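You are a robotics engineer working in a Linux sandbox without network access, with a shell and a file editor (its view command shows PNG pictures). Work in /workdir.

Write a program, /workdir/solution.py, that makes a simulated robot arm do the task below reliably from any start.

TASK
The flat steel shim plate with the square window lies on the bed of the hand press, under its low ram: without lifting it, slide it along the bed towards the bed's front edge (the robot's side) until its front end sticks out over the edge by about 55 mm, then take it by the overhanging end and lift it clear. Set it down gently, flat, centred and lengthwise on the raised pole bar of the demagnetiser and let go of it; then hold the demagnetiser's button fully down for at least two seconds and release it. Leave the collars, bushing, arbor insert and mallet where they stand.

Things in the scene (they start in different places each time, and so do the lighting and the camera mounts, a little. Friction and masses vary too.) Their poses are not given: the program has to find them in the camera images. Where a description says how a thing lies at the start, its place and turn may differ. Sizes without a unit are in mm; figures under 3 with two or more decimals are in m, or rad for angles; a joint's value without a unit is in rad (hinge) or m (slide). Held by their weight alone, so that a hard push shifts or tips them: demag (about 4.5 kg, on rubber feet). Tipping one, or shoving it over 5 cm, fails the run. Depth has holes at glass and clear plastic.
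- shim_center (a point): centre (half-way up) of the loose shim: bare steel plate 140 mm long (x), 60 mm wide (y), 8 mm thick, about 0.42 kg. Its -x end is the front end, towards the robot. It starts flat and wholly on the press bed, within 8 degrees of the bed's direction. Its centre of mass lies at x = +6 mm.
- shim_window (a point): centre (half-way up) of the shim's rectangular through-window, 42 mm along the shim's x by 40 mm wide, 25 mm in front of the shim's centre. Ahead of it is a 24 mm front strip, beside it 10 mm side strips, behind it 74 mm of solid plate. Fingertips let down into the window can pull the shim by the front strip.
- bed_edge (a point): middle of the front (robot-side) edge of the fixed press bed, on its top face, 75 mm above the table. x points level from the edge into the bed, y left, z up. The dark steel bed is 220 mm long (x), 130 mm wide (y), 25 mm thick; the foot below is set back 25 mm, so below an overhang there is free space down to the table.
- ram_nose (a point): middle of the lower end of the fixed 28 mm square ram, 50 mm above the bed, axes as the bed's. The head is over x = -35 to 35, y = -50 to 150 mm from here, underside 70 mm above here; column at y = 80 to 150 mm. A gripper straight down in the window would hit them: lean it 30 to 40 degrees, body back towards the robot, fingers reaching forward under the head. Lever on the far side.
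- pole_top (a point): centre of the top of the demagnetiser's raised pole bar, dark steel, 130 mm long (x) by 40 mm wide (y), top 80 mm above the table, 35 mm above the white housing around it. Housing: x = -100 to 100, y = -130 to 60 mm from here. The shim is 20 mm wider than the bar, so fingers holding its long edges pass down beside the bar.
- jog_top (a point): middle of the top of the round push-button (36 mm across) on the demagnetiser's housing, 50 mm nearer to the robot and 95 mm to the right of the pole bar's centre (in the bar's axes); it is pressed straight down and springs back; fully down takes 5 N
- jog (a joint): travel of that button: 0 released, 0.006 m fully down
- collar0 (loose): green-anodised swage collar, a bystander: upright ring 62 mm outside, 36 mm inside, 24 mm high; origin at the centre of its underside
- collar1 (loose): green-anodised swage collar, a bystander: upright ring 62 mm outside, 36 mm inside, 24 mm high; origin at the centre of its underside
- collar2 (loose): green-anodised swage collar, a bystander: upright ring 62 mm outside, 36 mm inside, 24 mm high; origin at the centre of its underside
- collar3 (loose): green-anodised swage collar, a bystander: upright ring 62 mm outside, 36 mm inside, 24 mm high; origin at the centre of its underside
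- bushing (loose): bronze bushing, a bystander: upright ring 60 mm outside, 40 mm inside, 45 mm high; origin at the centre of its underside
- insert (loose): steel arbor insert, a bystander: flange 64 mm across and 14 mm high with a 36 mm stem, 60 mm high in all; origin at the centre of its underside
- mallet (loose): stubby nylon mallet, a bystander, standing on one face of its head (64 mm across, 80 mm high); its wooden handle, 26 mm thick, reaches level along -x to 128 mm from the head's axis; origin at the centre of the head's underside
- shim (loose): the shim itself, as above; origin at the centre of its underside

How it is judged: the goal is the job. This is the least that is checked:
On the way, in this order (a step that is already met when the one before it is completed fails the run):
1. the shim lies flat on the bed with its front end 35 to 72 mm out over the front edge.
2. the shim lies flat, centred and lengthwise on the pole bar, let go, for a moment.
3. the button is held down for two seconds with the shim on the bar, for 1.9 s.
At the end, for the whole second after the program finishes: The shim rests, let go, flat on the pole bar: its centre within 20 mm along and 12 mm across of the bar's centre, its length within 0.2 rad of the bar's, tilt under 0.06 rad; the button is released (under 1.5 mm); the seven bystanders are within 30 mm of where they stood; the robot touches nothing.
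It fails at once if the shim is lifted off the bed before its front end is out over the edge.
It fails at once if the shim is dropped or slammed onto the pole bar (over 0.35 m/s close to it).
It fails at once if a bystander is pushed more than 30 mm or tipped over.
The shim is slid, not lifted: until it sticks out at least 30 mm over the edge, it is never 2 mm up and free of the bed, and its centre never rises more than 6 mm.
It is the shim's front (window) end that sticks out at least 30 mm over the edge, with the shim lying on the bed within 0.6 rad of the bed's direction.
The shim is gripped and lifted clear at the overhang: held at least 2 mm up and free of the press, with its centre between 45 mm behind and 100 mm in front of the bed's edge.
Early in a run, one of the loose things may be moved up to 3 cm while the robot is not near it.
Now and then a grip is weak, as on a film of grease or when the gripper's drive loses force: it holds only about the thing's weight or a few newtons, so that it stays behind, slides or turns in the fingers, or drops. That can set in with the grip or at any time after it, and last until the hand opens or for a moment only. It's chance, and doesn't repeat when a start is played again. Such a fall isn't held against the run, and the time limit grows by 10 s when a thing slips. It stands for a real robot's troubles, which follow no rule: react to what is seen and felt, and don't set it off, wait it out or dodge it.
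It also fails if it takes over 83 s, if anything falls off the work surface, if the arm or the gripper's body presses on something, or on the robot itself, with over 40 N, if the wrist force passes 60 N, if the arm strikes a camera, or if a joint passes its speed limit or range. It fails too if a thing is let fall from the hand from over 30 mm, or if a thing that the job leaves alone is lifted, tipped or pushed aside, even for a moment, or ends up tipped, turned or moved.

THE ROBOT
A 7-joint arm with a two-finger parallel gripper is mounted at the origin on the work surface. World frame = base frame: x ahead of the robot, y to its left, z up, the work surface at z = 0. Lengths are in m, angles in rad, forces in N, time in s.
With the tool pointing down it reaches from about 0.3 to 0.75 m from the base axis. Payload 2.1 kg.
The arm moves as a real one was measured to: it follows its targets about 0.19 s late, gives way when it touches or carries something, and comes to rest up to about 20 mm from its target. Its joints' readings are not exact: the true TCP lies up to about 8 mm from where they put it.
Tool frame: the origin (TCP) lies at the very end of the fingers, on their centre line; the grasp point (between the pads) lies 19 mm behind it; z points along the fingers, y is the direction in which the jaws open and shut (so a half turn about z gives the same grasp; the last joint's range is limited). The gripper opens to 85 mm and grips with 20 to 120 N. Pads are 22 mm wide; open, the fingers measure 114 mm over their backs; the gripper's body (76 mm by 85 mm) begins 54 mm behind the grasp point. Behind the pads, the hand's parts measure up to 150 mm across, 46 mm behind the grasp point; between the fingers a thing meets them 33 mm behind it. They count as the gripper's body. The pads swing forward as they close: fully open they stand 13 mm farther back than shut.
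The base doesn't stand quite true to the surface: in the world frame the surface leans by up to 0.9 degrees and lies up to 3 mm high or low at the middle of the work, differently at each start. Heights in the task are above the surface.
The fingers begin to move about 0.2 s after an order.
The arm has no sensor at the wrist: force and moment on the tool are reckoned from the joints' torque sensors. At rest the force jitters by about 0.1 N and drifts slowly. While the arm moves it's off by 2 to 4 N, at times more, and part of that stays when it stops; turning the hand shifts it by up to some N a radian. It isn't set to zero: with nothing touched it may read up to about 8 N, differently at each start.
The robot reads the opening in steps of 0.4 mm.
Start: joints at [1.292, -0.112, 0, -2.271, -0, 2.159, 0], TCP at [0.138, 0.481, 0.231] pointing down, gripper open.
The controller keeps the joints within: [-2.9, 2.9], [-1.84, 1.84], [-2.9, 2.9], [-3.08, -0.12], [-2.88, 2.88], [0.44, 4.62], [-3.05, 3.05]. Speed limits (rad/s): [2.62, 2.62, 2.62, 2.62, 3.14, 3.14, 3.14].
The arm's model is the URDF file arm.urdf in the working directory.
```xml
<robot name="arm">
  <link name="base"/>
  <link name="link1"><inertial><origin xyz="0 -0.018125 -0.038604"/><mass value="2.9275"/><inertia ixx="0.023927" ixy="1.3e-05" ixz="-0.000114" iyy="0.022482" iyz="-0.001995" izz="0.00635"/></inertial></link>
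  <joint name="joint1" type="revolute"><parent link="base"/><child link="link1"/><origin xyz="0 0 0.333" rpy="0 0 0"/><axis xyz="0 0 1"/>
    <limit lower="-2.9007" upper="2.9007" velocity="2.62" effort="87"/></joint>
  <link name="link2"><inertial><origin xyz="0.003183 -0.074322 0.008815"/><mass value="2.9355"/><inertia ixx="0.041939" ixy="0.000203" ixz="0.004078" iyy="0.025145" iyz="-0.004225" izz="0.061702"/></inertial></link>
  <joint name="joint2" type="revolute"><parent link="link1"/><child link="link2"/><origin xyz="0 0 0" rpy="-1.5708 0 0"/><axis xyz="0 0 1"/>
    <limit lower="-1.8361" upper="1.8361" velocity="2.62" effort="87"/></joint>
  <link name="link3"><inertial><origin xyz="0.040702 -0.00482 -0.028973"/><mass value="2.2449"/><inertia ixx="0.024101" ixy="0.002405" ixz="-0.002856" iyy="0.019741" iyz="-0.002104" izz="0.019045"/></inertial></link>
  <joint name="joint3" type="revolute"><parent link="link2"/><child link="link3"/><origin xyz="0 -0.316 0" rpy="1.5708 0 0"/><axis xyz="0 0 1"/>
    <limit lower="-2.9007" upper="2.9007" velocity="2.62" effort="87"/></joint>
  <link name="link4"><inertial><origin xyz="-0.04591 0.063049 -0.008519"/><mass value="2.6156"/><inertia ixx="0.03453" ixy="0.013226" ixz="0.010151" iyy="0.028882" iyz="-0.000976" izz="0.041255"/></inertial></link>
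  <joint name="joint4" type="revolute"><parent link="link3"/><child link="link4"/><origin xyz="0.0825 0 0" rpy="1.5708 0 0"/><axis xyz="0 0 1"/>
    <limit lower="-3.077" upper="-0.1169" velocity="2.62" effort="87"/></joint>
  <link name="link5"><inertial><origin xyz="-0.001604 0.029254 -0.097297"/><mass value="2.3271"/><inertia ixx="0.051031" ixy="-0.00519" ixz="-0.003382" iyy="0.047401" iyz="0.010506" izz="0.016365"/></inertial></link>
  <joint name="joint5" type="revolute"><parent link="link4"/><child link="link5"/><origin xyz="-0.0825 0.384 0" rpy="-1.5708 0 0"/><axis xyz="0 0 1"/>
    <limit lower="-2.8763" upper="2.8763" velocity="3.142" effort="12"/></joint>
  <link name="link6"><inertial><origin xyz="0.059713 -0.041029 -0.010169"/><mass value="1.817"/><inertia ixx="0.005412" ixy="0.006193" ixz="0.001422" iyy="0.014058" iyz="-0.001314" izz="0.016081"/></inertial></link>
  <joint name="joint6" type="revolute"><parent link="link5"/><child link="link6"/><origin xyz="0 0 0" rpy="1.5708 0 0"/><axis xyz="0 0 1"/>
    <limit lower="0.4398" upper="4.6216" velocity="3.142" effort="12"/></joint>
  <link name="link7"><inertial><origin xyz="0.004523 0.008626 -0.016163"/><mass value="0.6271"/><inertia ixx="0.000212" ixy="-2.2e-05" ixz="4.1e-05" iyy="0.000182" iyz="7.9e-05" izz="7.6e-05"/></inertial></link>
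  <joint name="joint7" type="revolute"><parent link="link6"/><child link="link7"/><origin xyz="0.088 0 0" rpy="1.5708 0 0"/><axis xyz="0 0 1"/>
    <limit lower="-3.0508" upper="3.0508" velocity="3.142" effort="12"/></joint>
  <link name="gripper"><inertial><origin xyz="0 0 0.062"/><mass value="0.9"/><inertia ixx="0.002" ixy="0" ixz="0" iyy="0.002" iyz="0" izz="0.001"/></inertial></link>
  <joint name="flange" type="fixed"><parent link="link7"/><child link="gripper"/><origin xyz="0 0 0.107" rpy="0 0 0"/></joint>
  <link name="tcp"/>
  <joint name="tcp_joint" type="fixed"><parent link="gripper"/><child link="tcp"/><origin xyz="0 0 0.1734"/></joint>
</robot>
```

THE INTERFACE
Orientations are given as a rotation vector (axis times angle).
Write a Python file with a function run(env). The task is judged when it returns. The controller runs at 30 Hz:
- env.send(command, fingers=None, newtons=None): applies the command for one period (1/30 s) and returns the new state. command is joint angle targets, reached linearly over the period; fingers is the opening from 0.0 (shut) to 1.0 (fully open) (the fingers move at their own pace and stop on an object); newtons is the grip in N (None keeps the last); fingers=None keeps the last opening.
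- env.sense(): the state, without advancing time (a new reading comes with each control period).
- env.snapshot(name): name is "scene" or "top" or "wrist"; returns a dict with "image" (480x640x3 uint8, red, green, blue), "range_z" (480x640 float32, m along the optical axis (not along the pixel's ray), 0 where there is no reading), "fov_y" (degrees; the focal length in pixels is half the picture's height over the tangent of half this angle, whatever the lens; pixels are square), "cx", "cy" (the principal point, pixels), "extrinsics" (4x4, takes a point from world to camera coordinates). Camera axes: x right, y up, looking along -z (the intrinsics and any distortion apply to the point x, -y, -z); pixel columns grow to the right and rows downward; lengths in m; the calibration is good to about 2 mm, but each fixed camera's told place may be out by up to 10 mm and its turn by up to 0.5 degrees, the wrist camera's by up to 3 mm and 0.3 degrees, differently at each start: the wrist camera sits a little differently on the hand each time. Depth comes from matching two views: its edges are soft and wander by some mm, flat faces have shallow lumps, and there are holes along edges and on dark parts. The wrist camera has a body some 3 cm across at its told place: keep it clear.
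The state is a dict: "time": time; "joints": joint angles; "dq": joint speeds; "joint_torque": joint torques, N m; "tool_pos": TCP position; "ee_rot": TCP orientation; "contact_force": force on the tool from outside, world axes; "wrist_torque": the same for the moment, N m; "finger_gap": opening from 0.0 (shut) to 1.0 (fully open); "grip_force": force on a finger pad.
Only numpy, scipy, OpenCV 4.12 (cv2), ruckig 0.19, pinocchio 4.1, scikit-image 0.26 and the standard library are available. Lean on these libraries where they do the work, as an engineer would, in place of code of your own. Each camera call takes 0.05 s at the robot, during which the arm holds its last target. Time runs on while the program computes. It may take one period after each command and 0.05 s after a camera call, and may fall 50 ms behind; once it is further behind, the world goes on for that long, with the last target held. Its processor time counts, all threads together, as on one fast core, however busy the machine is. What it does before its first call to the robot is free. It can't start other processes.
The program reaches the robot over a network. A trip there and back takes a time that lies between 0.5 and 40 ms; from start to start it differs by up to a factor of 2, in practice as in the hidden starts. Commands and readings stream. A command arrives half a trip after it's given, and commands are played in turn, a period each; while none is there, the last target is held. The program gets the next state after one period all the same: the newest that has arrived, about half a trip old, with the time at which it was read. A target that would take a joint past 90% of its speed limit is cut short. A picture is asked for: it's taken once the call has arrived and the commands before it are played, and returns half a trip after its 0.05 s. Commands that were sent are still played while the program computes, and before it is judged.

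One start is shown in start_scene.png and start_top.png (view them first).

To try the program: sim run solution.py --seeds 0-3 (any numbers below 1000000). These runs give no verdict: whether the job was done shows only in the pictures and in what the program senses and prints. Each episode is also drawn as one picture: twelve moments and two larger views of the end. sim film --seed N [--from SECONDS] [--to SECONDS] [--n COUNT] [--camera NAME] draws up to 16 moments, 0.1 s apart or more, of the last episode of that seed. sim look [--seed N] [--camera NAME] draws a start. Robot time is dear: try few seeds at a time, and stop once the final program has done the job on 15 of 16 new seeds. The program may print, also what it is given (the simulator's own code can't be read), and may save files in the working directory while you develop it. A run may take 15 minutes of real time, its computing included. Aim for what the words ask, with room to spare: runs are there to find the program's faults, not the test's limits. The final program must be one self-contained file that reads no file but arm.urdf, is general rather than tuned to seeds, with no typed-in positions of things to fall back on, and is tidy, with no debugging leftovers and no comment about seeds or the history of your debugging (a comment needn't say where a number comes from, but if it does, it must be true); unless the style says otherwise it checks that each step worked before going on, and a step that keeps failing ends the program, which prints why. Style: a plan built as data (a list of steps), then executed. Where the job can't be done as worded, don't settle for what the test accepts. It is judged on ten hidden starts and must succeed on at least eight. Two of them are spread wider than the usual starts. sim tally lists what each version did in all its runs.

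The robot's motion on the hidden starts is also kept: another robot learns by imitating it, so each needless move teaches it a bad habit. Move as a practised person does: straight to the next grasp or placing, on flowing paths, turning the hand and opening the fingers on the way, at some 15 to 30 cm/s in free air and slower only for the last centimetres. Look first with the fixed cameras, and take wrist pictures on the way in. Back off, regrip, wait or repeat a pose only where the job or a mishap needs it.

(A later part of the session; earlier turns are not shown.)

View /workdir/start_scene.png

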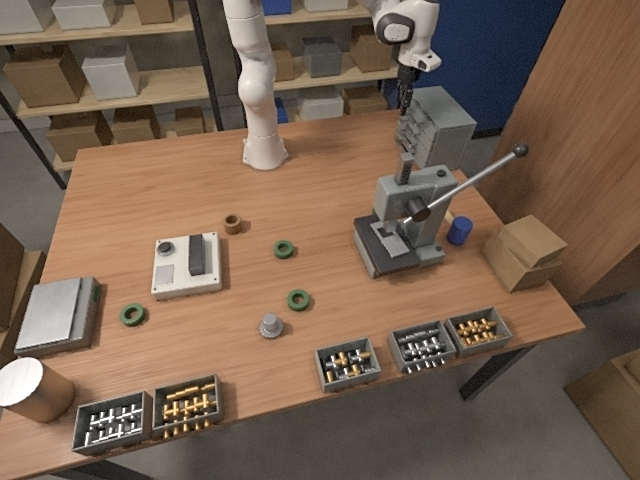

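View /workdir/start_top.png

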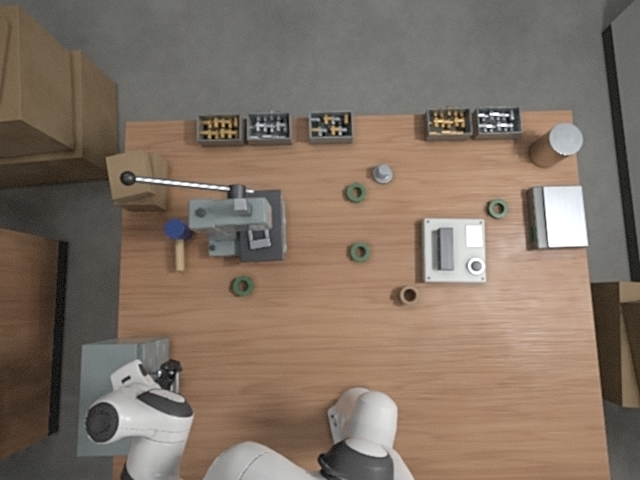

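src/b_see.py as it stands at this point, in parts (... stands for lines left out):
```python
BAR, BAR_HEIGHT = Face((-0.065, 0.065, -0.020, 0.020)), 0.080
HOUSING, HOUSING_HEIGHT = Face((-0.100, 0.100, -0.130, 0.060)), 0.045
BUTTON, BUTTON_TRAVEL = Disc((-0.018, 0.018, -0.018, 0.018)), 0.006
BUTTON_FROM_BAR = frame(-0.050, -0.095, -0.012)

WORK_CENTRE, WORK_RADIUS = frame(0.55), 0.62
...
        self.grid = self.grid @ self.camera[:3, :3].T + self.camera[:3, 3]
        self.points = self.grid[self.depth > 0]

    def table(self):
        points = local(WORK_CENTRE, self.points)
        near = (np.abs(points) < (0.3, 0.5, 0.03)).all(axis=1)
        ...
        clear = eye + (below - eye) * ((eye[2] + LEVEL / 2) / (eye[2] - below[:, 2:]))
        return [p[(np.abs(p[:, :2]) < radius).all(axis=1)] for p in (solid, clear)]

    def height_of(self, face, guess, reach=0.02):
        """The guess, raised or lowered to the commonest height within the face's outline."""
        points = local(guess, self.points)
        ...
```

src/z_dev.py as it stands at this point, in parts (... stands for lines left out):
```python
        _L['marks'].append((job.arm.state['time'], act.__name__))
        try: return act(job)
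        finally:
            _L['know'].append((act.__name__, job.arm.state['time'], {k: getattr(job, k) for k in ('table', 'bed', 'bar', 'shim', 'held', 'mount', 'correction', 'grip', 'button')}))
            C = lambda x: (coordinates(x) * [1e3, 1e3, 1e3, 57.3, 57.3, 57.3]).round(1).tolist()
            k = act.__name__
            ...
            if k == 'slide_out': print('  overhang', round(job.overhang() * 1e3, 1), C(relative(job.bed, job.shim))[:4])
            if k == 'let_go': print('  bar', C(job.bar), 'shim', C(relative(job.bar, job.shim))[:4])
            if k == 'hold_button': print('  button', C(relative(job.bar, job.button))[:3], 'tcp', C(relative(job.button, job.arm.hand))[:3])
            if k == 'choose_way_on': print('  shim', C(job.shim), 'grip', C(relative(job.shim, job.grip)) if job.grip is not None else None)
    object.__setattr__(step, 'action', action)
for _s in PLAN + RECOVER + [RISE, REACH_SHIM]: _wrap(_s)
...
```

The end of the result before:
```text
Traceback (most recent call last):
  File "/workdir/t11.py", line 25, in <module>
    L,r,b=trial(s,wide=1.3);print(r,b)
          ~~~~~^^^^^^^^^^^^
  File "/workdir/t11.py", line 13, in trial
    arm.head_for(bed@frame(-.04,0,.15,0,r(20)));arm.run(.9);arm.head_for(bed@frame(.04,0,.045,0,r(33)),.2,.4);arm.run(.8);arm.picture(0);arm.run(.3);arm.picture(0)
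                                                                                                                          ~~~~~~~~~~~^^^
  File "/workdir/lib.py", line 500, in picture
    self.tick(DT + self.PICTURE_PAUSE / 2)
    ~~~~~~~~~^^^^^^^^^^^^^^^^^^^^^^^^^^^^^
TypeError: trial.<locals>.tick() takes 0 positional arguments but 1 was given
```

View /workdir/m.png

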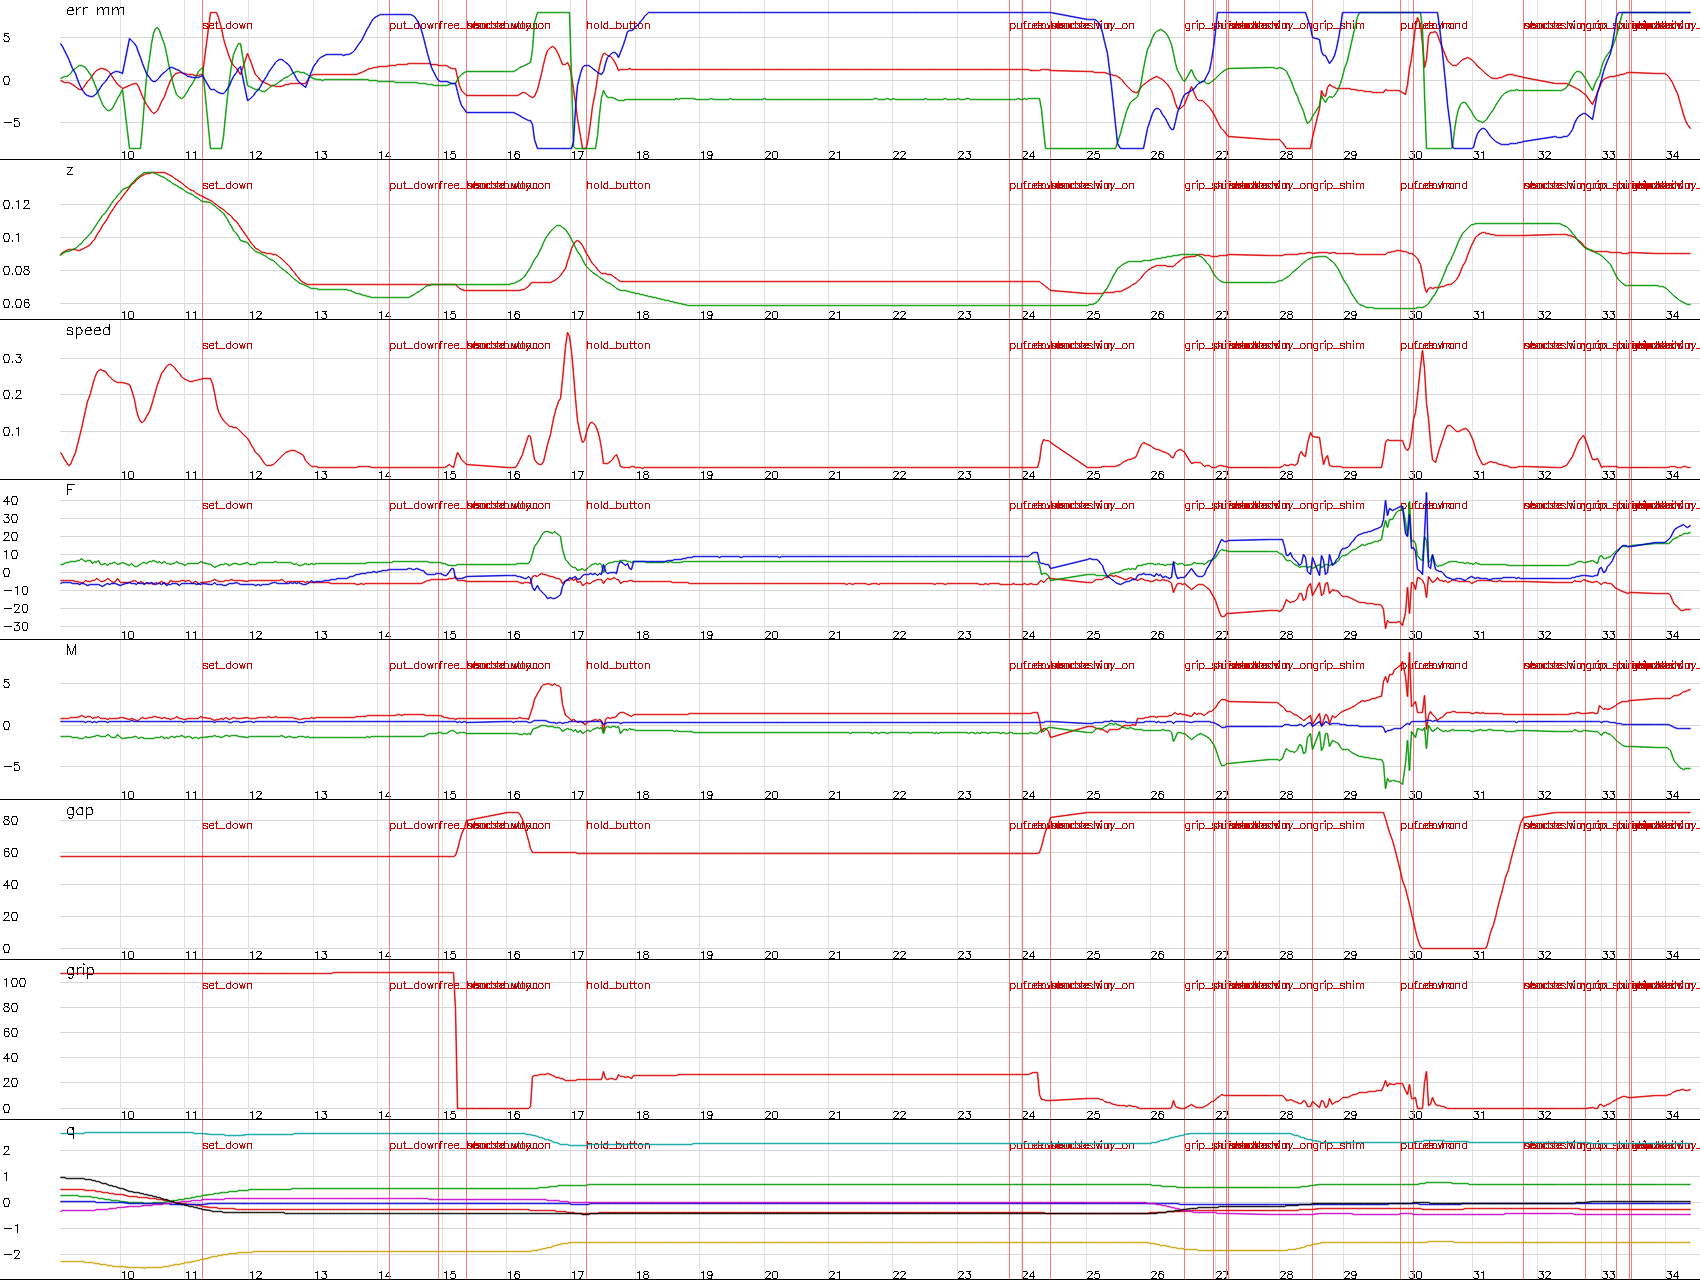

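```bash
cd /workdir; sed -i 's/def tick():/def tick(*a):/; s/        tk();log/        tk(*a);log/' t11.py; python t11.py | head -8; cp m.png m3.png
cat > src/d_job.py <<'E'

# ---------------------------------------------------------------- the job

OVERHANG, LEAST_OVERHANG = 0.055, 0.047
SHIM_WEIGHT, SHIM_BALANCE = 4.1, 0.006
PAD_HALF_WIDTH = 0.011
CARRY_LEAN = np.radians(12)
CARRY_HEIGHT = 0.075  # of the shim above the bed and the pole bar, at the top of its arc
CLEAR_HEIGHT = 0.19  # of the hand above the table, where even a dangling shim touches nothing


@dataclass(frozen=True)
class Grip:
    """A way to hold the shim: the hand in the shim's frame, the width gripped, the opening before."""
    hand: np.ndarray
    width: float = SHIM_WIDTH
    opening: float = Arm.MAX_GAP

    @staticmethod
    def pose(x, y, depth, yaw=0.0, lean=0.0):
        """The hand's pose with the TCP by depth beyond the shim's middle plane."""
        return frame(x, y, -SHIM_THICKNESS / 2, yaw, lean) @ frame(z=-depth)


class Job:
    """The robot and what it knows of the scene."""

    def __init__(self, env):
        self.arm = Arm(env)
        self.overview = self.view = None  # the fixed camera's picture and the last wrist picture
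        self.table = self.bed = self.bar = self.button = self.shim = None
        self.mount = None  # the wrist camera in the hand's frame
        self.correction = np.eye(4)  # from the wrist camera's told frame to its true one
        self.twist = 0.0  # the hand's turn from the bed's direction while it leans under the head
        self.grip = None
        self.blocked_grips = []
        self.held = None  # the shim in the hand's frame, while it is gripped
        self.lifted = False  # whether the shim has been taken from the press yet

    def look(self):
        self.view = View(self.arm.picture("wrist"), 2, self.correction)

    def hand_in_view(self):
        return self.view.camera @ np.linalg.inv(self.mount)

    def see(self, name, face, reach, height_reach):
        """Update the pose of the bed, the bar or the button from the last wrist picture."""
        pose = self.view.locate(face, self.view.height_of(face, getattr(self, name), height_reach), reach)
        if pose is not None:
            setattr(self, name, pose)
        return pose is not None

    def see_shim_on(self, support, centre, reach, yaw=0.0):
        """Update the pose of the shim, lying flat on a support about the given point."""
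        guess = support @ frame(*centre, SHIM_THICKNESS, yaw)
        shim = self.view.locate(SHIM, guess, reach, np.radians(np.arange(-24, 25, 6)))
        if shim is None or tilt(support, shim) > 0.05:
            return False
        x, y, _, yaw = coordinates(relative(support, shim))[:4]
        self.shim = support @ frame(x, y, SHIM_THICKNESS, yaw)
        return True

    def shim_rests_on(self, support):
        return tilt(support, self.shim) < 0.05 and abs(relative(support, self.shim)[2, 3] - SHIM_THICKNESS) < 0.005

    def shim_is_placed(self):
        x, y, _, yaw = coordinates(relative(self.bar, self.shim))[:4]
        return self.shim_rests_on(self.bar) and abs(x) < 0.012 and abs(y) < 0.007 and abs(np.sin(yaw)) < 0.1

    def overhang(self):
        return -(relative(self.bed, self.shim) @ frame(-SHIM_LENGTH / 2))[0, 3]

    def grip_pose(self):
        return self.shim @ self.grip.hand

    def holding(self):
        return self.held is not None and -0.006 < self.arm.gap - self.grip.width < 0.004

    def open_fingers(self, opening, enough):
        """Open the fingers, and wait until they have passed the gap that is enough to go on."""
        self.arm.opening, self.arm.grip, self.arm.load, self.held = opening, self.arm.GRIP, 0.0, None
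        require(self.arm.wait(1.5, until=lambda: self.arm.gap > enough), "the fingers do not open")

    def feel_hold(self):
        require(self.holding(), "the shim is not between the fingers")
        require(self.arm.state["grip_force"] > self.arm.GRIP / 2, "the grip is weak")

    def check_hold(self):
        """Take a wrist picture and make sure that the shim still sits in the fingers as it did."""
        self.feel_hold()
        self.look()
        hand = self.hand_in_view()
        shim = self.view.locate(SHIM, hand @ self.held, 0.009)
        require(shim is not None and tilt(hand @ self.held, shim) < 0.06, "the shim slipped in the fingers")
        self.held = relative(hand, shim)

    def run_holding(self, lead):
        """Play the strokes, and look at the shim whenever the load jolts."""
        def jolted():
            self.feel_hold()
            return abs(self.arm.force[2] - self.arm.steady_force()[2]) > 3.0

        while self.arm.run(lead, until=jolted):
            self.check_hold()


def survey(job):
    arm = job.arm
    wrist = View(arm.picture("wrist"), 1)
    told = relative(arm.hand, wrist.camera)
    job.mount = frame(*-wrist.fingertip_error(arm.hand)) @ told
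    job.correction = relative(told, job.mount)
    for camera in ("top", "scene"):
        job.overview = View(arm.picture(camera), 1)
        job.table = job.overview.table()
        job.bed = job.overview.find_fixture(job.table, [(BED, BED_HEIGHT), (HEAD, HEAD_HEIGHT)])
        job.bar = job.overview.find_fixture(job.table, [(BAR, BAR_HEIGHT), (HOUSING, HOUSING_HEIGHT)])
        if job.bed is not None and job.bar is not None:
            break
    require(job.bed is not None, "the press is not in view")
    require(job.bar is not None, "the demagnetiser is not in view")
    # Leaning in the arm's own plane would straighten the wrist, so the hand is kept turned out of it.
    x, y, _, yaw = coordinates(job.bed)[:4]
    bearing = np.arctan2(y, x) - yaw
    if abs(bearing) < 0.2:
        job.twist = bearing - np.copysign(0.2, bearing + 0.05)


def reach_press(job):
    arm, rough = job.arm, job.bed
    height = max(local(rough, arm.hand[:3, 3])[2], 0.08)
    arm.head_for(rough @ frame(-0.05, 0, height, job.twist, np.radians(18)))
    arm.run(lead=0.8)
    arm.head_for(rough @ frame(-0.005, 0, 0.07, job.twist, np.radians(28)), 0.15, 0.4)
    for lead in (0.7, 0.35, 0.0):
        arm.run(lead)
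        job.look()
        if job.see("bed", BED, 0.06, 0.025) and job.see_shim_on(job.bed, (0.105, 0), 0.06):
            # The fixed camera's error at the press is much the same elsewhere on the table.
            error = frame(*(job.bed - rough)[:3, 3])
            job.table, job.bar = error @ job.table, error @ job.bar
            return
    raise StepFailed("the shim is not seen on the bed")


def tip_at(job, x, y, height, yaw, lean):
    """The hand's pose that puts the shut fingers' lowest edge at a point of the bed."""
    return job.bed @ frame(x, y, height, yaw, lean) @ frame(PAD_HALF_WIDTH)


def tip_on_bed(job):
    return (relative(job.bed, job.arm.hand) @ frame(-PAD_HALF_WIDTH))[:3, 3]


def over_window(job, height):
    """The fingertips just behind the front strip, leaning more the deeper it lies under the ram."""
    x, y = (relative(job.bed, job.shim) @ frame(SHIM.hole[0] + 0.011))[:2, 3]
    lean = np.radians(np.interp(x, (0.075, 0.100), (33, 40)))
    return tip_at(job, x - 0.3 * height, y, height, job.twist, lean)


def hook_window(job):
    arm = job.arm
    arm.opening = 0.0
    arm.head_for(over_window(job, 0.026), 0.15, 0.35, duration=1.2)
    arm.run(lead=0.45)
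    job.look()
    job.see("bed", BED, 0.012, 0.006)
    require(job.see_shim_on(job.bed, relative(job.bed, job.shim)[:2, 3], 0.036), "the shim is lost from view")
    if np.linalg.norm(over_window(job, 0.026)[:3, 3] - arm.goal[:3]) > 0.007:
        arm.head_for(over_window(job, 0.026), 0.1, 0.35)
        arm.run(lead=0.25)
    require(arm.wait(1.0, until=lambda: arm.gap < 0.010), "the fingers do not shut")
    arm.touch(over_window(job, 0.0025), 5.0)
    arm.pressing = False
    require(tip_on_bed(job)[2] < 0.0055, "the fingertips did not get down into the window")


def slide_out(job):
    """Pull by the front strip, righting the hand as it leaves the head; then lift out and open."""
    arm = job.arm
    x, y = SHIM.hole[0] + SHIM_LENGTH / 2 - OVERHANG + 0.002, tip_on_bed(job)[1]
    arm.head_for(tip_at(job, x, y, 0.003, 0, CARRY_LEAN), 0.09, 0.2)
    arm.run(lead=0.1)
    arm.head_for(tip_at(job, x + 0.004, y, 0.016, 0, CARRY_LEAN), 0.08, 0.3)
    arm.wait(0.13)
    job.open_fingers(arm.MAX_GAP, SHIM_WIDTH)
    job.look()
    job.see("bed", BED, 0.012, 0.005)
    require(job.see_shim_on(job.bed, (SHIM_LENGTH / 2 - OVERHANG, y), 0.03), "the shim did not follow the fingers")
    require(job.overhang() > LEAST_OVERHANG, f"the shim sticks out only {job.overhang() * 1000:.0f} mm")
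    job.grip = overhang_grip(job)


def overhang_grip(job):
    """Across the long edges, as near to the bed as keeps both pads off its front face."""
    x, _, _, yaw = coordinates(relative(job.bed, job.shim))[:4]
    clearance = 0.018 + 0.045 * abs(np.sin(yaw))
    return Grip(Grip.pose(-(x + clearance) / np.cos(yaw), 0, 0.017, lean=CARRY_LEAN))


def grip_shim(job):
    arm = job.arm
    unloaded = arm.steady_force()[2]
    arm.head_for(job.grip_pose(), 0.08, 0.3, 0.2)
    if arm.run(0.1, until=lambda: arm.force[2] - unloaded > 7 or arm.shortfall()[2] < -0.006):
        job.blocked_grips.append(job.grip)
        raise StepFailed("the fingers landed on something")
    arm.opening = 0.0
    arm.wait(0.2)
    arm.wait(1.0, until=lambda: arm.state["grip_force"] > 0.8 * arm.GRIP or arm.gap < job.grip.width - 0.008)
    job.held = relative(arm.hand, job.shim)
    job.feel_hold()


def lift(job):
    arm = job.arm
    arm.load = SHIM_WEIGHT
    arm.head_for(job.grip_pose() @ frame(z=0.036), 0.07, 0.25)
    arm.run(lead=0.45)
    job.check_hold()
    job.lifted = True


def over_bar(job, height):
    """The hand's pose that holds the shim level and lengthwise above the middle of the bar."""
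    turn = 0.0 if job.held[0, 0] > 0 else np.pi
    return job.bar @ frame(z=SHIM_THICKNESS + height, yaw=turn) @ np.linalg.inv(job.held)


def carry(job):
    """Carry the shim in an arc that keeps off the press's head, and find the bar on the way."""
    arm = job.arm
    start, end = (coordinates(relative(job.bed, pose)) for pose in (frame(*arm.goal), over_bar(job, CARRY_HEIGHT)))
    if start[2] < 0.01:  # picked up from lower than the bed: first rise above the bystanders
        arm.head_for(job.bed @ frame(*start[:2], end[2] - 0.02, *start[3:]), 0.2, 0.5)
        job.run_holding(lead=0.4)
    top = (start + end) / 2
    top[2] = end[2]
    if start[1] > -0.15:
        top[1] = min(top[1], -0.15)
        top[0] = min(top[0], start[0] + 0.15 * (start[1] - top[1]))
    arm.head_for(job.bed @ frame(*top))
    job.run_holding(lead=0.58)
    arm.head_for(over_bar(job, 0.045))
    job.check_hold()
    for lead in (0.6, 0.25, 0.0):
        job.run_holding(lead)
        job.check_hold()
        if job.see("bar", BAR, 0.06, 0.02):
            return
    raise StepFailed("the pole bar is not seen")


def set_down(job):
    arm = job.arm
    arm.head_for(over_bar(job, 0.020), 0.1, 0.3)
    job.run_holding(lead=0.4)
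    job.check_hold()
    job.see("bar", BAR, 0.012, 0.006)
    touched = arm.touch(over_bar(job, -0.004), 3.5)
    if not touched and arm.shortfall()[2] > -0.002:
        touched = arm.touch(over_bar(job, -0.009), 3.0, speed=0.015)
    job.shim = arm.hand @ job.held
    require((touched or arm.shortfall()[2] < -0.002) and job.shim_is_placed(), "the shim did not come down on the bar")


def let_go(job):
    arm = job.arm
    arm.pressing = True
    job.open_fingers(job.grip.opening, job.grip.width + 0.006)
    arm.pressing = False
    arm.head_for(frame(z=0.05) @ arm.hand, 0.12, 0.4)
    arm.run(lead=0.45)
    job.look()
    yaw = coordinates(relative(job.bar, job.shim))[3]
    require(job.see_shim_on(job.bar, (0, 0), 0.024, yaw) and job.shim_is_placed(), "the shim is not centred on the bar")


def reach_button(job):
    arm = job.arm
    job.button = job.bar @ BUTTON_FROM_BAR
    arm.head_for(job.button @ frame(z=0.045), 0.2, 0.5)
    arm.wait(0.1)
    arm.opening = 0.0
    if not job.see("button", BUTTON, 0.012, 0.006):
        arm.run(lead=0.3)
        job.look()
        require(job.see("button", BUTTON, 0.024, 0.008), "the button is not seen")
    job.button = job.bar @ frame(*relative(job.bar, job.button)[:3, 3])
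    arm.run(lead=0.5)
    arm.head_for(job.button @ frame(z=0.005), 0.08, 0.25)
    arm.run(lead=0.25)
    require(arm.gap < 0.005, "the fingers do not shut")


def hold_button(job):
    """Push the button on to its stop and keep it there, with about twice the force that it needs."""
    arm = job.arm
    unloaded = arm.steady_force()[2]
    require(arm.touch(job.button @ frame(z=-0.025), 8.0, speed=0.025), "the button was not felt")
    down_since = None
    for _ in range(round(6 / DT)):
        arm.tick()
        force, depth = arm.force[2] - unloaded, -local(job.button, arm.hand[:3, 3])[2]
        arm.goal[2] += 0.0003 * np.sign(force - np.clip(force, 11, 17))
        if force < 8 or abs(depth - BUTTON_TRAVEL) > 0.004:
            down_since = None
        elif down_since is None:
            down_since = arm.state["time"]
        elif arm.state["time"] - down_since > 2.3:
            return
    raise StepFailed(f"the button did not stay down ({force:.0f} N at {depth * 1000:.0f} mm)")


def release_button(job):
    arm = job.arm
    arm.head_for(job.button @ frame(z=0.05), 0.15, 0.4)
    arm.wait(0.35)
    arm.pressing = False
    arm.run()
    job.look()
    require(job.view.locate(BUTTON, job.button, 0.012) is not None, "the button is not seen to come back up")


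# ---------------------------------------------------------------- mishaps

LAYING_GROUND = Face((-0.09, 0.20, -0.10, 0.10))  # the bare table needed around the hand's last pose


def laying_spot(job):
    """The nearest place in easy reach where a dangling shim can be laid on the bare table."""
    cell = 0.01
    points = local(job.overview.table(), job.overview.points)
    bare = raster(points[np.abs(points[:, 2]) < 0.01, :2], cell, WORK_RADIUS)
    things = raster(points[points[:, 2] > 0.016, :2], cell, WORK_RADIUS)
    tall = raster(points[points[:, 2] > 0.10, :2], cell, WORK_RADIUS)
    blocked = np.maximum.reduce([1 - bare, things, cv2.dilate(tall, np.ones((11, 11), np.uint8))])
    ticks = (np.arange(len(blocked)) - len(blocked) // 2) * cell
    spots = np.dstack(np.meshgrid(ticks, ticks, indexing="ij")) + job.table[:2, 3]
    here = coordinates(job.arm.hand)
    radius, bearing = np.linalg.norm(spots, axis=2), np.arctan2(spots[..., 1], spots[..., 0])
    usable = (radius > 0.34) & (radius < 0.68) & ((spots - job.bed[:2, 3]) @ job.bed[:2, 1] < -0.12)

    def score_at(yaw):
        ground = LAYING_GROUND.template(yaw, cell, LAYING_GROUND.radius, 0)
        cost = (0.02 * cv2.filter2D(blocked, -1, ground) + np.linalg.norm(spots - here[:2], axis=2)
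                + 0.08 * abs(yaw - here[3]))
        return np.where(usable & (np.abs(yaw - bearing) < 1.7), -cost, -np.inf)

    return job.table @ best_match(score_at, np.radians(np.arange(-90, 91, 15)), cell)[1]


def put_down(job):
    """Stop, and if the shim is still in the fingers, lay it on the nearest support."""
    arm = job.arm
    arm.brake(0.2)
    if not job.holding() or arm.pressing:
        return

    def lost():
        return not job.holding()

    def near(pose):
        offset = (arm.hand - pose)[:3, 3]
        return np.linalg.norm(offset[:2]) < 0.055 and offset[2] < 0.06

    rest = next((pose for pose in (over_bar(job, 0), job.grip_pose()) if near(pose)), None)
    if rest is None:
        rise = CLEAR_HEIGHT - local(job.table, arm.hand[:3, 3])[2]
        arm.head_for(frame(z=rise) @ arm.hand, 0.15, 0.4)
        if arm.run(0.3, until=lost):
            return
        rest = laying_spot(job)
        for height, speed in ((CLEAR_HEIGHT, 0.2), (0.095, 0.12)):
            arm.head_for(rest @ frame(0.07, 0, height, lean=np.radians(20)), speed, 0.4)
            if arm.run(0.35, until=lost):
                return
    # With a light grip the shim swings level about the pads as its far end drags on the support.
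    arm.grip = arm.LIGHT_GRIP
    unloaded = arm.steady_force()[2]
    arm.head_for(frame(z=max(arm.goal[2] - rest[2, 3], 0) / 2) @ rest, 0.08, 0.25)
    if not arm.run(0.4, until=lost):
        arm.head_for(rest, 0.05, 0.2)
        arm.run(until=lambda: lost() or arm.force[2] - unloaded > 15)


def free_hand(job):
    """Open the fingers. Empty ones first rise off what they touch and leave the press's head."""
    arm = job.arm
    arm.brake(0.2 if arm.strokes else DT)
    if np.linalg.norm(arm.shortfall()) > 0.004 or arm.pressing:
        arm.give_way()
    if job.holding():
        job.open_fingers(job.grip.opening, job.grip.opening - 0.005)
        return
    x, y, z = local(job.bed, arm.hand[:3, 3])
    if z < 0.018:
        arm.head_for(arm.hand @ frame(z=0.03), 0.1, 0.4)
        arm.run(lead=0.15)
    if x > 0 and abs(y) < 0.12:
        arm.head_for(job.bed @ frame(-0.02, y, max(z, 0.04), 0, CARRY_LEAN), 0.15, 0.4)
        arm.run(lead=0.4)
    job.open_fingers(arm.MAX_GAP, arm.MAX_GAP - 0.005)
    arm.run()


def search(job):
    """Look for the shim from where the hand is, then from above, then along the way it was carried."""
    arm = job.arm
    here = coordinates(relative(job.table, arm.hand))
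    ends = [coordinates(relative(job.table, pose)) for pose in (job.bed @ frame(-0.06), job.bar @ frame(-0.06))]
    route = sorted(np.linspace(*ends, 3), key=lambda point: np.linalg.norm(point[:2] - here[:2]))
    for point in [None, here, *route]:
        if point is not None:
            arm.head_for(job.table @ frame(*point[:2], CLEAR_HEIGHT + 0.04, point[3]))
            arm.run()
            arm.opening = arm.MAX_GAP
        job.look()
        shim = job.view.find_shim()
        if shim is not None:
            job.shim = shim
            job.see("bed", BED, 0.012, 0.005)
            job.see("bar", BAR, 0.024, 0.005)
            return
    raise StepFailed("the shim is nowhere to be seen")


def obstacles(job):
    """Points around the shim: those seen last, less shim and hand, and the fixtures' known faces."""
    points = job.view.surface_points()[::2]
    on_shim, on_hand = local(job.shim, points), local(job.hand_in_view(), points)
    is_shim = (Face(SHIM.box).distance(on_shim[:, 0], on_shim[:, 1]) < 0.004) & (np.abs(on_shim[:, 2] + 0.004) < 0.008)
    is_hand = (np.abs(on_hand[:, :2]) < (0.03, 0.085)).all(axis=1) & (on_hand[:, 2] > -0.003)
    parts = [points[~is_shim & ~is_hand]]
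    faces = [(BED, job.bed), (BAR, job.bar), (BUTTON, job.bar @ BUTTON_FROM_BAR)]
    faces += [(HEAD, job.bed @ frame(z=z)) for z in np.linspace(0.12, HEAD_HEIGHT - BED_HEIGHT, 4)]
    for face, pose in faces:
        x, y = np.mgrid[face.box[0]:face.box[1]:0.004, face.box[2]:face.box[3]:0.004].reshape(2, -1)
        parts.append(local(np.linalg.inv(pose), np.c_[x, y, 0 * x][face.distance(x, y) <= 0]))
    points = np.vstack(parts)
    return local(job.shim, points[np.linalg.norm(points[:, :2] - job.shim[:2, 3], axis=1) < 0.2])


def pad_setback(gap):
    """How far the fingertips stand behind the TCP at a gap."""
    return 0.013 * (gap / Arm.MAX_GAP) ** 2.6


def collisions(grip, points):
    """How many points, given in the shim's frame, lie in the way of the hand as it comes in."""
    points = local(grip.hand, points)
    points = points[points[:, 2] > pad_setback(grip.width) + 0.003]
    x, y, z = points[:, 0], np.abs(points[:, 1]), points[:, 2]
    fingers = (np.abs(x) < 0.014) & (y > grip.width / 2 + 0.002) & (y < grip.opening / 2 + 0.017)
    knuckles = (np.abs(x) < 0.024) & (y < 0.080) & (z > 0.05)
    body = (np.abs(x) < 0.046) & (y < 0.050) & (z > 0.07)
    camera = (np.abs(x + 0.084) < 0.03) & (y < 0.045) & (z > 0.115)
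    wrist = (np.hypot(x, y) < 0.085) & (z > 0.17)
    return np.count_nonzero(fingers | knuckles | body | camera | wrist)


def free_grip(job):
    """A grip with room for the hand: across the long edges, or else on a strip beside the window."""
    points, bearing = obstacles(job), np.arctan2(job.shim[1, 3], job.shim[0, 3])
    places = [(x, 0.0, SHIM_WIDTH) for x in SHIM_BALANCE + np.arange(-0.06, 0.051, 0.01)]
    places += [(x, y, 0.010) for x in (-0.020, -0.030) for y in (-0.025, 0.025)]
    choices = []
    for (x, y, width), yaw, lean in itertools.product(places, (0, np.pi), np.radians([-12, 0, 12, 24])):
        # The pads' lowest corner ends just above whatever the shim lies on.
        depth = pad_setback(width) + SHIM_THICKNESS / 2 - 0.0015 - PAD_HALF_WIDTH * abs(np.sin(lean))
        grip = Grip(Grip.pose(x, y, depth, yaw, lean), width, width + 0.016)
        hand = job.shim @ grip.hand
        turn = np.arccos(np.cos(coordinates(hand)[3] - bearing))
        tried = any(np.linalg.norm((other.hand - grip.hand)[:3, 3]) < 0.015 for other in job.blocked_grips)
        if turn < 2.0 and tilt(job.table, hand) < 0.8:
            awkwardness = (30 * abs(x - SHIM_BALANCE) + 60 * abs(y) + 2 * abs(lean) + 3 * tried
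                           + 3 * max(tilt(job.table, hand) - 0.3, 0) + 3 * max(turn - 1.3, 0))
            choices.append((awkwardness, grip))
    choices.sort(key=lambda choice: choice[0])
    grip = next((grip for _, grip in choices if collisions(grip, points) < 4), None)
    require(grip is not None, "there is no room to grip the shim where it lies")
    return grip


def choose_way_on(job):
    """Return the part of the plan that fits how the shim now lies."""
    if job.shim_is_placed():
        return [RISE] + DEMAGNETISE
    on_bed = job.shim_rests_on(job.bed) and BED.distance(*relative(job.bed, job.shim)[:2, 3]) < 0
    if on_bed and abs(coordinates(relative(job.bed, job.shim))[3]) < 0.4:
        if job.overhang() <= LEAST_OVERHANG:
            return [RISE] + SLIDE + TRANSFER + DEMAGNETISE
        job.grip = overhang_grip(job)
    else:
        require(job.lifted or not on_bed, "the shim lies askew on the bed")
        job.grip = free_grip(job)
    return [REACH_SHIM] + TRANSFER + DEMAGNETISE


def rise_over_shim(job):
    arm = job.arm
    rise = job.shim[2, 3] + 0.025 - arm.hand[2, 3]
    if rise > 0.005:
        arm.head_for(frame(z=rise) @ arm.hand, 0.12, 0.4)
        arm.run(lead=0.15)


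def reach_shim(job):
    """Bring the open fingers over the chosen grip, and correct it from a picture taken on the way."""
    arm = job.arm
    offset = coordinates(relative(job.grip_pose(), arm.hand))
    if (np.abs(offset) < (0.012, 0.004, 0.05, 0.06, 0.25, 0.06)).all() and arm.gap > job.grip.opening - 0.006:
        return
    rise_over_shim(job)
    above = job.grip_pose() @ frame(z=0.045)
    if np.linalg.norm((above - arm.hand)[:2, 3]) > 0.04 or abs(offset[3]) > 0.3:
        rise = job.table[2, 3] + 0.12 - arm.goal[2]
        if rise > 0:
            arm.head_for(frame(z=rise) @ frame(*arm.goal), 0.2, 0.5)
            arm.run(lead=0.25)
        arm.head_for(frame(z=max(job.table[2, 3] + 0.12 - above[2, 3], 0)) @ above)
        arm.run(lead=0.4)
    arm.head_for(above, 0.15, 0.4)
    arm.run(lead=0.3)
    job.look()
    shim = job.view.locate(SHIM, job.shim, 0.012)
    require(shim is not None, "the shim is lost from view")
    job.shim, arm.opening = shim, job.grip.opening
    arm.head_for(job.grip_pose() @ frame(z=0.025), 0.08, 0.3)
    arm.run(lead=0.2)
    require(arm.wait(1.0, until=lambda: abs(arm.gap - arm.opening) < 0.004), "the fingers do not open")


# ---------------------------------------------------------------- the plan

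@dataclass(frozen=True)
class Step:
    """The action raises StepFailed if its check fails. It may return the steps to go on with."""
    name: str
    action: Callable
    repeat: bool = False  # on failure, try the step again in place of going through RECOVER


RISE = Step("rise over the shim", rise_over_shim)
REACH_SHIM = Step("reach for the shim", reach_shim)
APPROACH = [Step("find the press and the demagnetiser", survey, repeat=True),
            Step("reach the press", reach_press)]
SLIDE = [Step("let the fingertips into the window", hook_window),
         Step("slide the shim out", slide_out)]
TRANSFER = [Step("grip the shim", grip_shim),
            Step("lift the shim", lift),
            Step("carry the shim", carry),
            Step("set the shim on the bar", set_down),
            Step("let go", let_go)]
DEMAGNETISE = [Step("reach the button", reach_button),
               Step("hold the button down", hold_button),
               Step("release the button", release_button, repeat=True)]
RECOVER = [Step("put the shim down", put_down),
           Step("free the hand", free_hand),
           Step("find the shim", search),
           Step("choose how to go on", choose_way_on)]
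PLAN = APPROACH + SLIDE + TRANSFER + DEMAGNETISE
ATTEMPTS = 4


def run(env):
    job, steps, failures = Job(env), deque(PLAN), Counter()
    while steps:
        step = steps.popleft()
        try:
            steps.extend(step.action(job) or ())
        except StepFailed as failure:
            print(f"{job.arm.state['time']:.1f} s: could not {step.name}: {failure}")
            failures[step] += 1
            if failures[step] == ATTEMPTS:
                print(f"Giving up: this step has failed {ATTEMPTS} times.")
                return
            steps = deque([step, *steps] if step.repeat else RECOVER)
    print(f"Done after {job.arm.state['time']:.1f} s.")
E
python - <<'E'
s=open('src/b_see.py').read()
s=s.replace('''    def table(self):''','''    def surface_points(self):
        """The points, less those that float across a jump in depth."""
        known = np.where(self.depth > 0, self.depth, cv2.dilate(self.depth, None))
        jump = cv2.morphologyEx(known, cv2.MORPH_GRADIENT, None)
        return self.grid[(self.depth > 0) & (jump < 0.008)]

    def table(self):''')
s=s.replace("def height_of(self, face, guess, reach=0.02)","def height_of(self, face, guess, reach)")
s=s.replace("frame(-0.050, -0.095, -0.012)","frame(-0.050, -0.095, -0.0135)")
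open('src/b_see.py','w').write(s)
s=open('src/z_dev.py').read()
s=s.replace("C(relative(job.shim, job.grip)) if","(C(job.grip.hand), job.grip.width) if").replace("'grip', 'button'","'button'")
open('src/z_dev.py','w').write(s)
E
sh build.sh; sim run dev.py --seeds 4-5
```

View /workdir/m3.png

```text
[19.84  1.17  1.11  2.9   2.41  1.39  0.15  1.83 -2.94  0.12  1.44  1.8  13.47] [ 0.52  0.13 -0.27]
[19.53  0.75  1.85  2.26  1.74  0.73  0.01  1.4  -2.38  0.07  1.04  1.74 14.51] [ 0.5   0.36 -0.22]
[20.29  1.06  1.57  1.32  2.32  0.96  0.    2.29 -2.87  0.11  2.08  2.09 14.07] [0.45 0.14 0.13]
[17.7   1.62  1.72  1.68  2.09  2.41  1.02  2.24 -2.94  0.15  2.29  2.28 15.07] [0.42 0.12 0.13]
[19.12  1.35  1.15  1.51  2.37  1.11  0.32  1.38 -2.85  0.2   0.76  0.83 13.97] [0.58 0.21 0.22]
[21.39  0.92  0.71  1.42  2.1   1.16  0.26  1.42 -2.63  0.1   1.05  1.47 14.61] [ 0.55  0.31 -0.02]
[18.04  1.03  0.47  1.88  1.29  0.88  0.02  1.93 -2.67  0.07  1.56  1.8  13.17] [ 0.5   0.16 -0.1 ]
[22.41  1.    1.94  2.37  2.23  2.32  0.15  1.51 -2.72  0.11  1.1   1.45 14.27] [0.52 0.34 0.11]
seed 4: ran (21.77 s, 0.78 s of it while the program computed)
  peaks (forces smoothed over 0.04 s; joint_speed as a share of its limit): {'wrist_N': 13.05, 'joint_speed': 0.37}
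  printed:
      bed [521.8, 282.0, 77.5, -7.0, 0.0, -0.2] shim [117.0, -3.1, 8.0, -4.8] tip [81.5  0.1  2.3] twist 0.0
      overhang 54.5 [15.5, 1.2, 8.0, -0.3]
    11.8 s: could not set the shim on the bar: the shim slipped in the fingers
      shim [691.0, -211.9, 91.6, -1.0, -0.2, -1.1] grip ([-30.2, 0.0, -20.6, 0.0, 12.0, -0.0], 0.06)
      button [-44.5, -100.5, -13.0] tcp [-0.3, -0.3, -6.8]
    Done after 20.4 s.
    data/r21199_9995.pkl
seed 5: ran (19.94 s, 0.31 s of it while the program computed)
  peaks (forces smoothed over 0.04 s; joint_speed as a share of its limit): {'wrist_N': 14.98, 'joint_speed': 0.48}
  printed:
      bed [528.6, 180.1, 75.4, -3.7, 0.2, 0.9] shim [100.2, -3.0, 8.0, -6.9] tip [65.2  1.3  1.8] twist 0.0
      overhang 56.0 [14.0, 3.2, 8.0, -1.3]
      bar [454.3, -85.0, 78.1, -6.3, 0.3, 0.3] shim [2.2, 0.3, 8.0, 0.2]
      button [-50.1, -94.6, -13.3] tcp [0.0, -0.2, -6.3]
    Done after 18.5 s.
    data/r21196_9996.pkl
seed 4 drawn, picture: /workdir/pics/film_15_4.png
seed 5 drawn, picture: /workdir/pics/film_15_5.png
2 run
```

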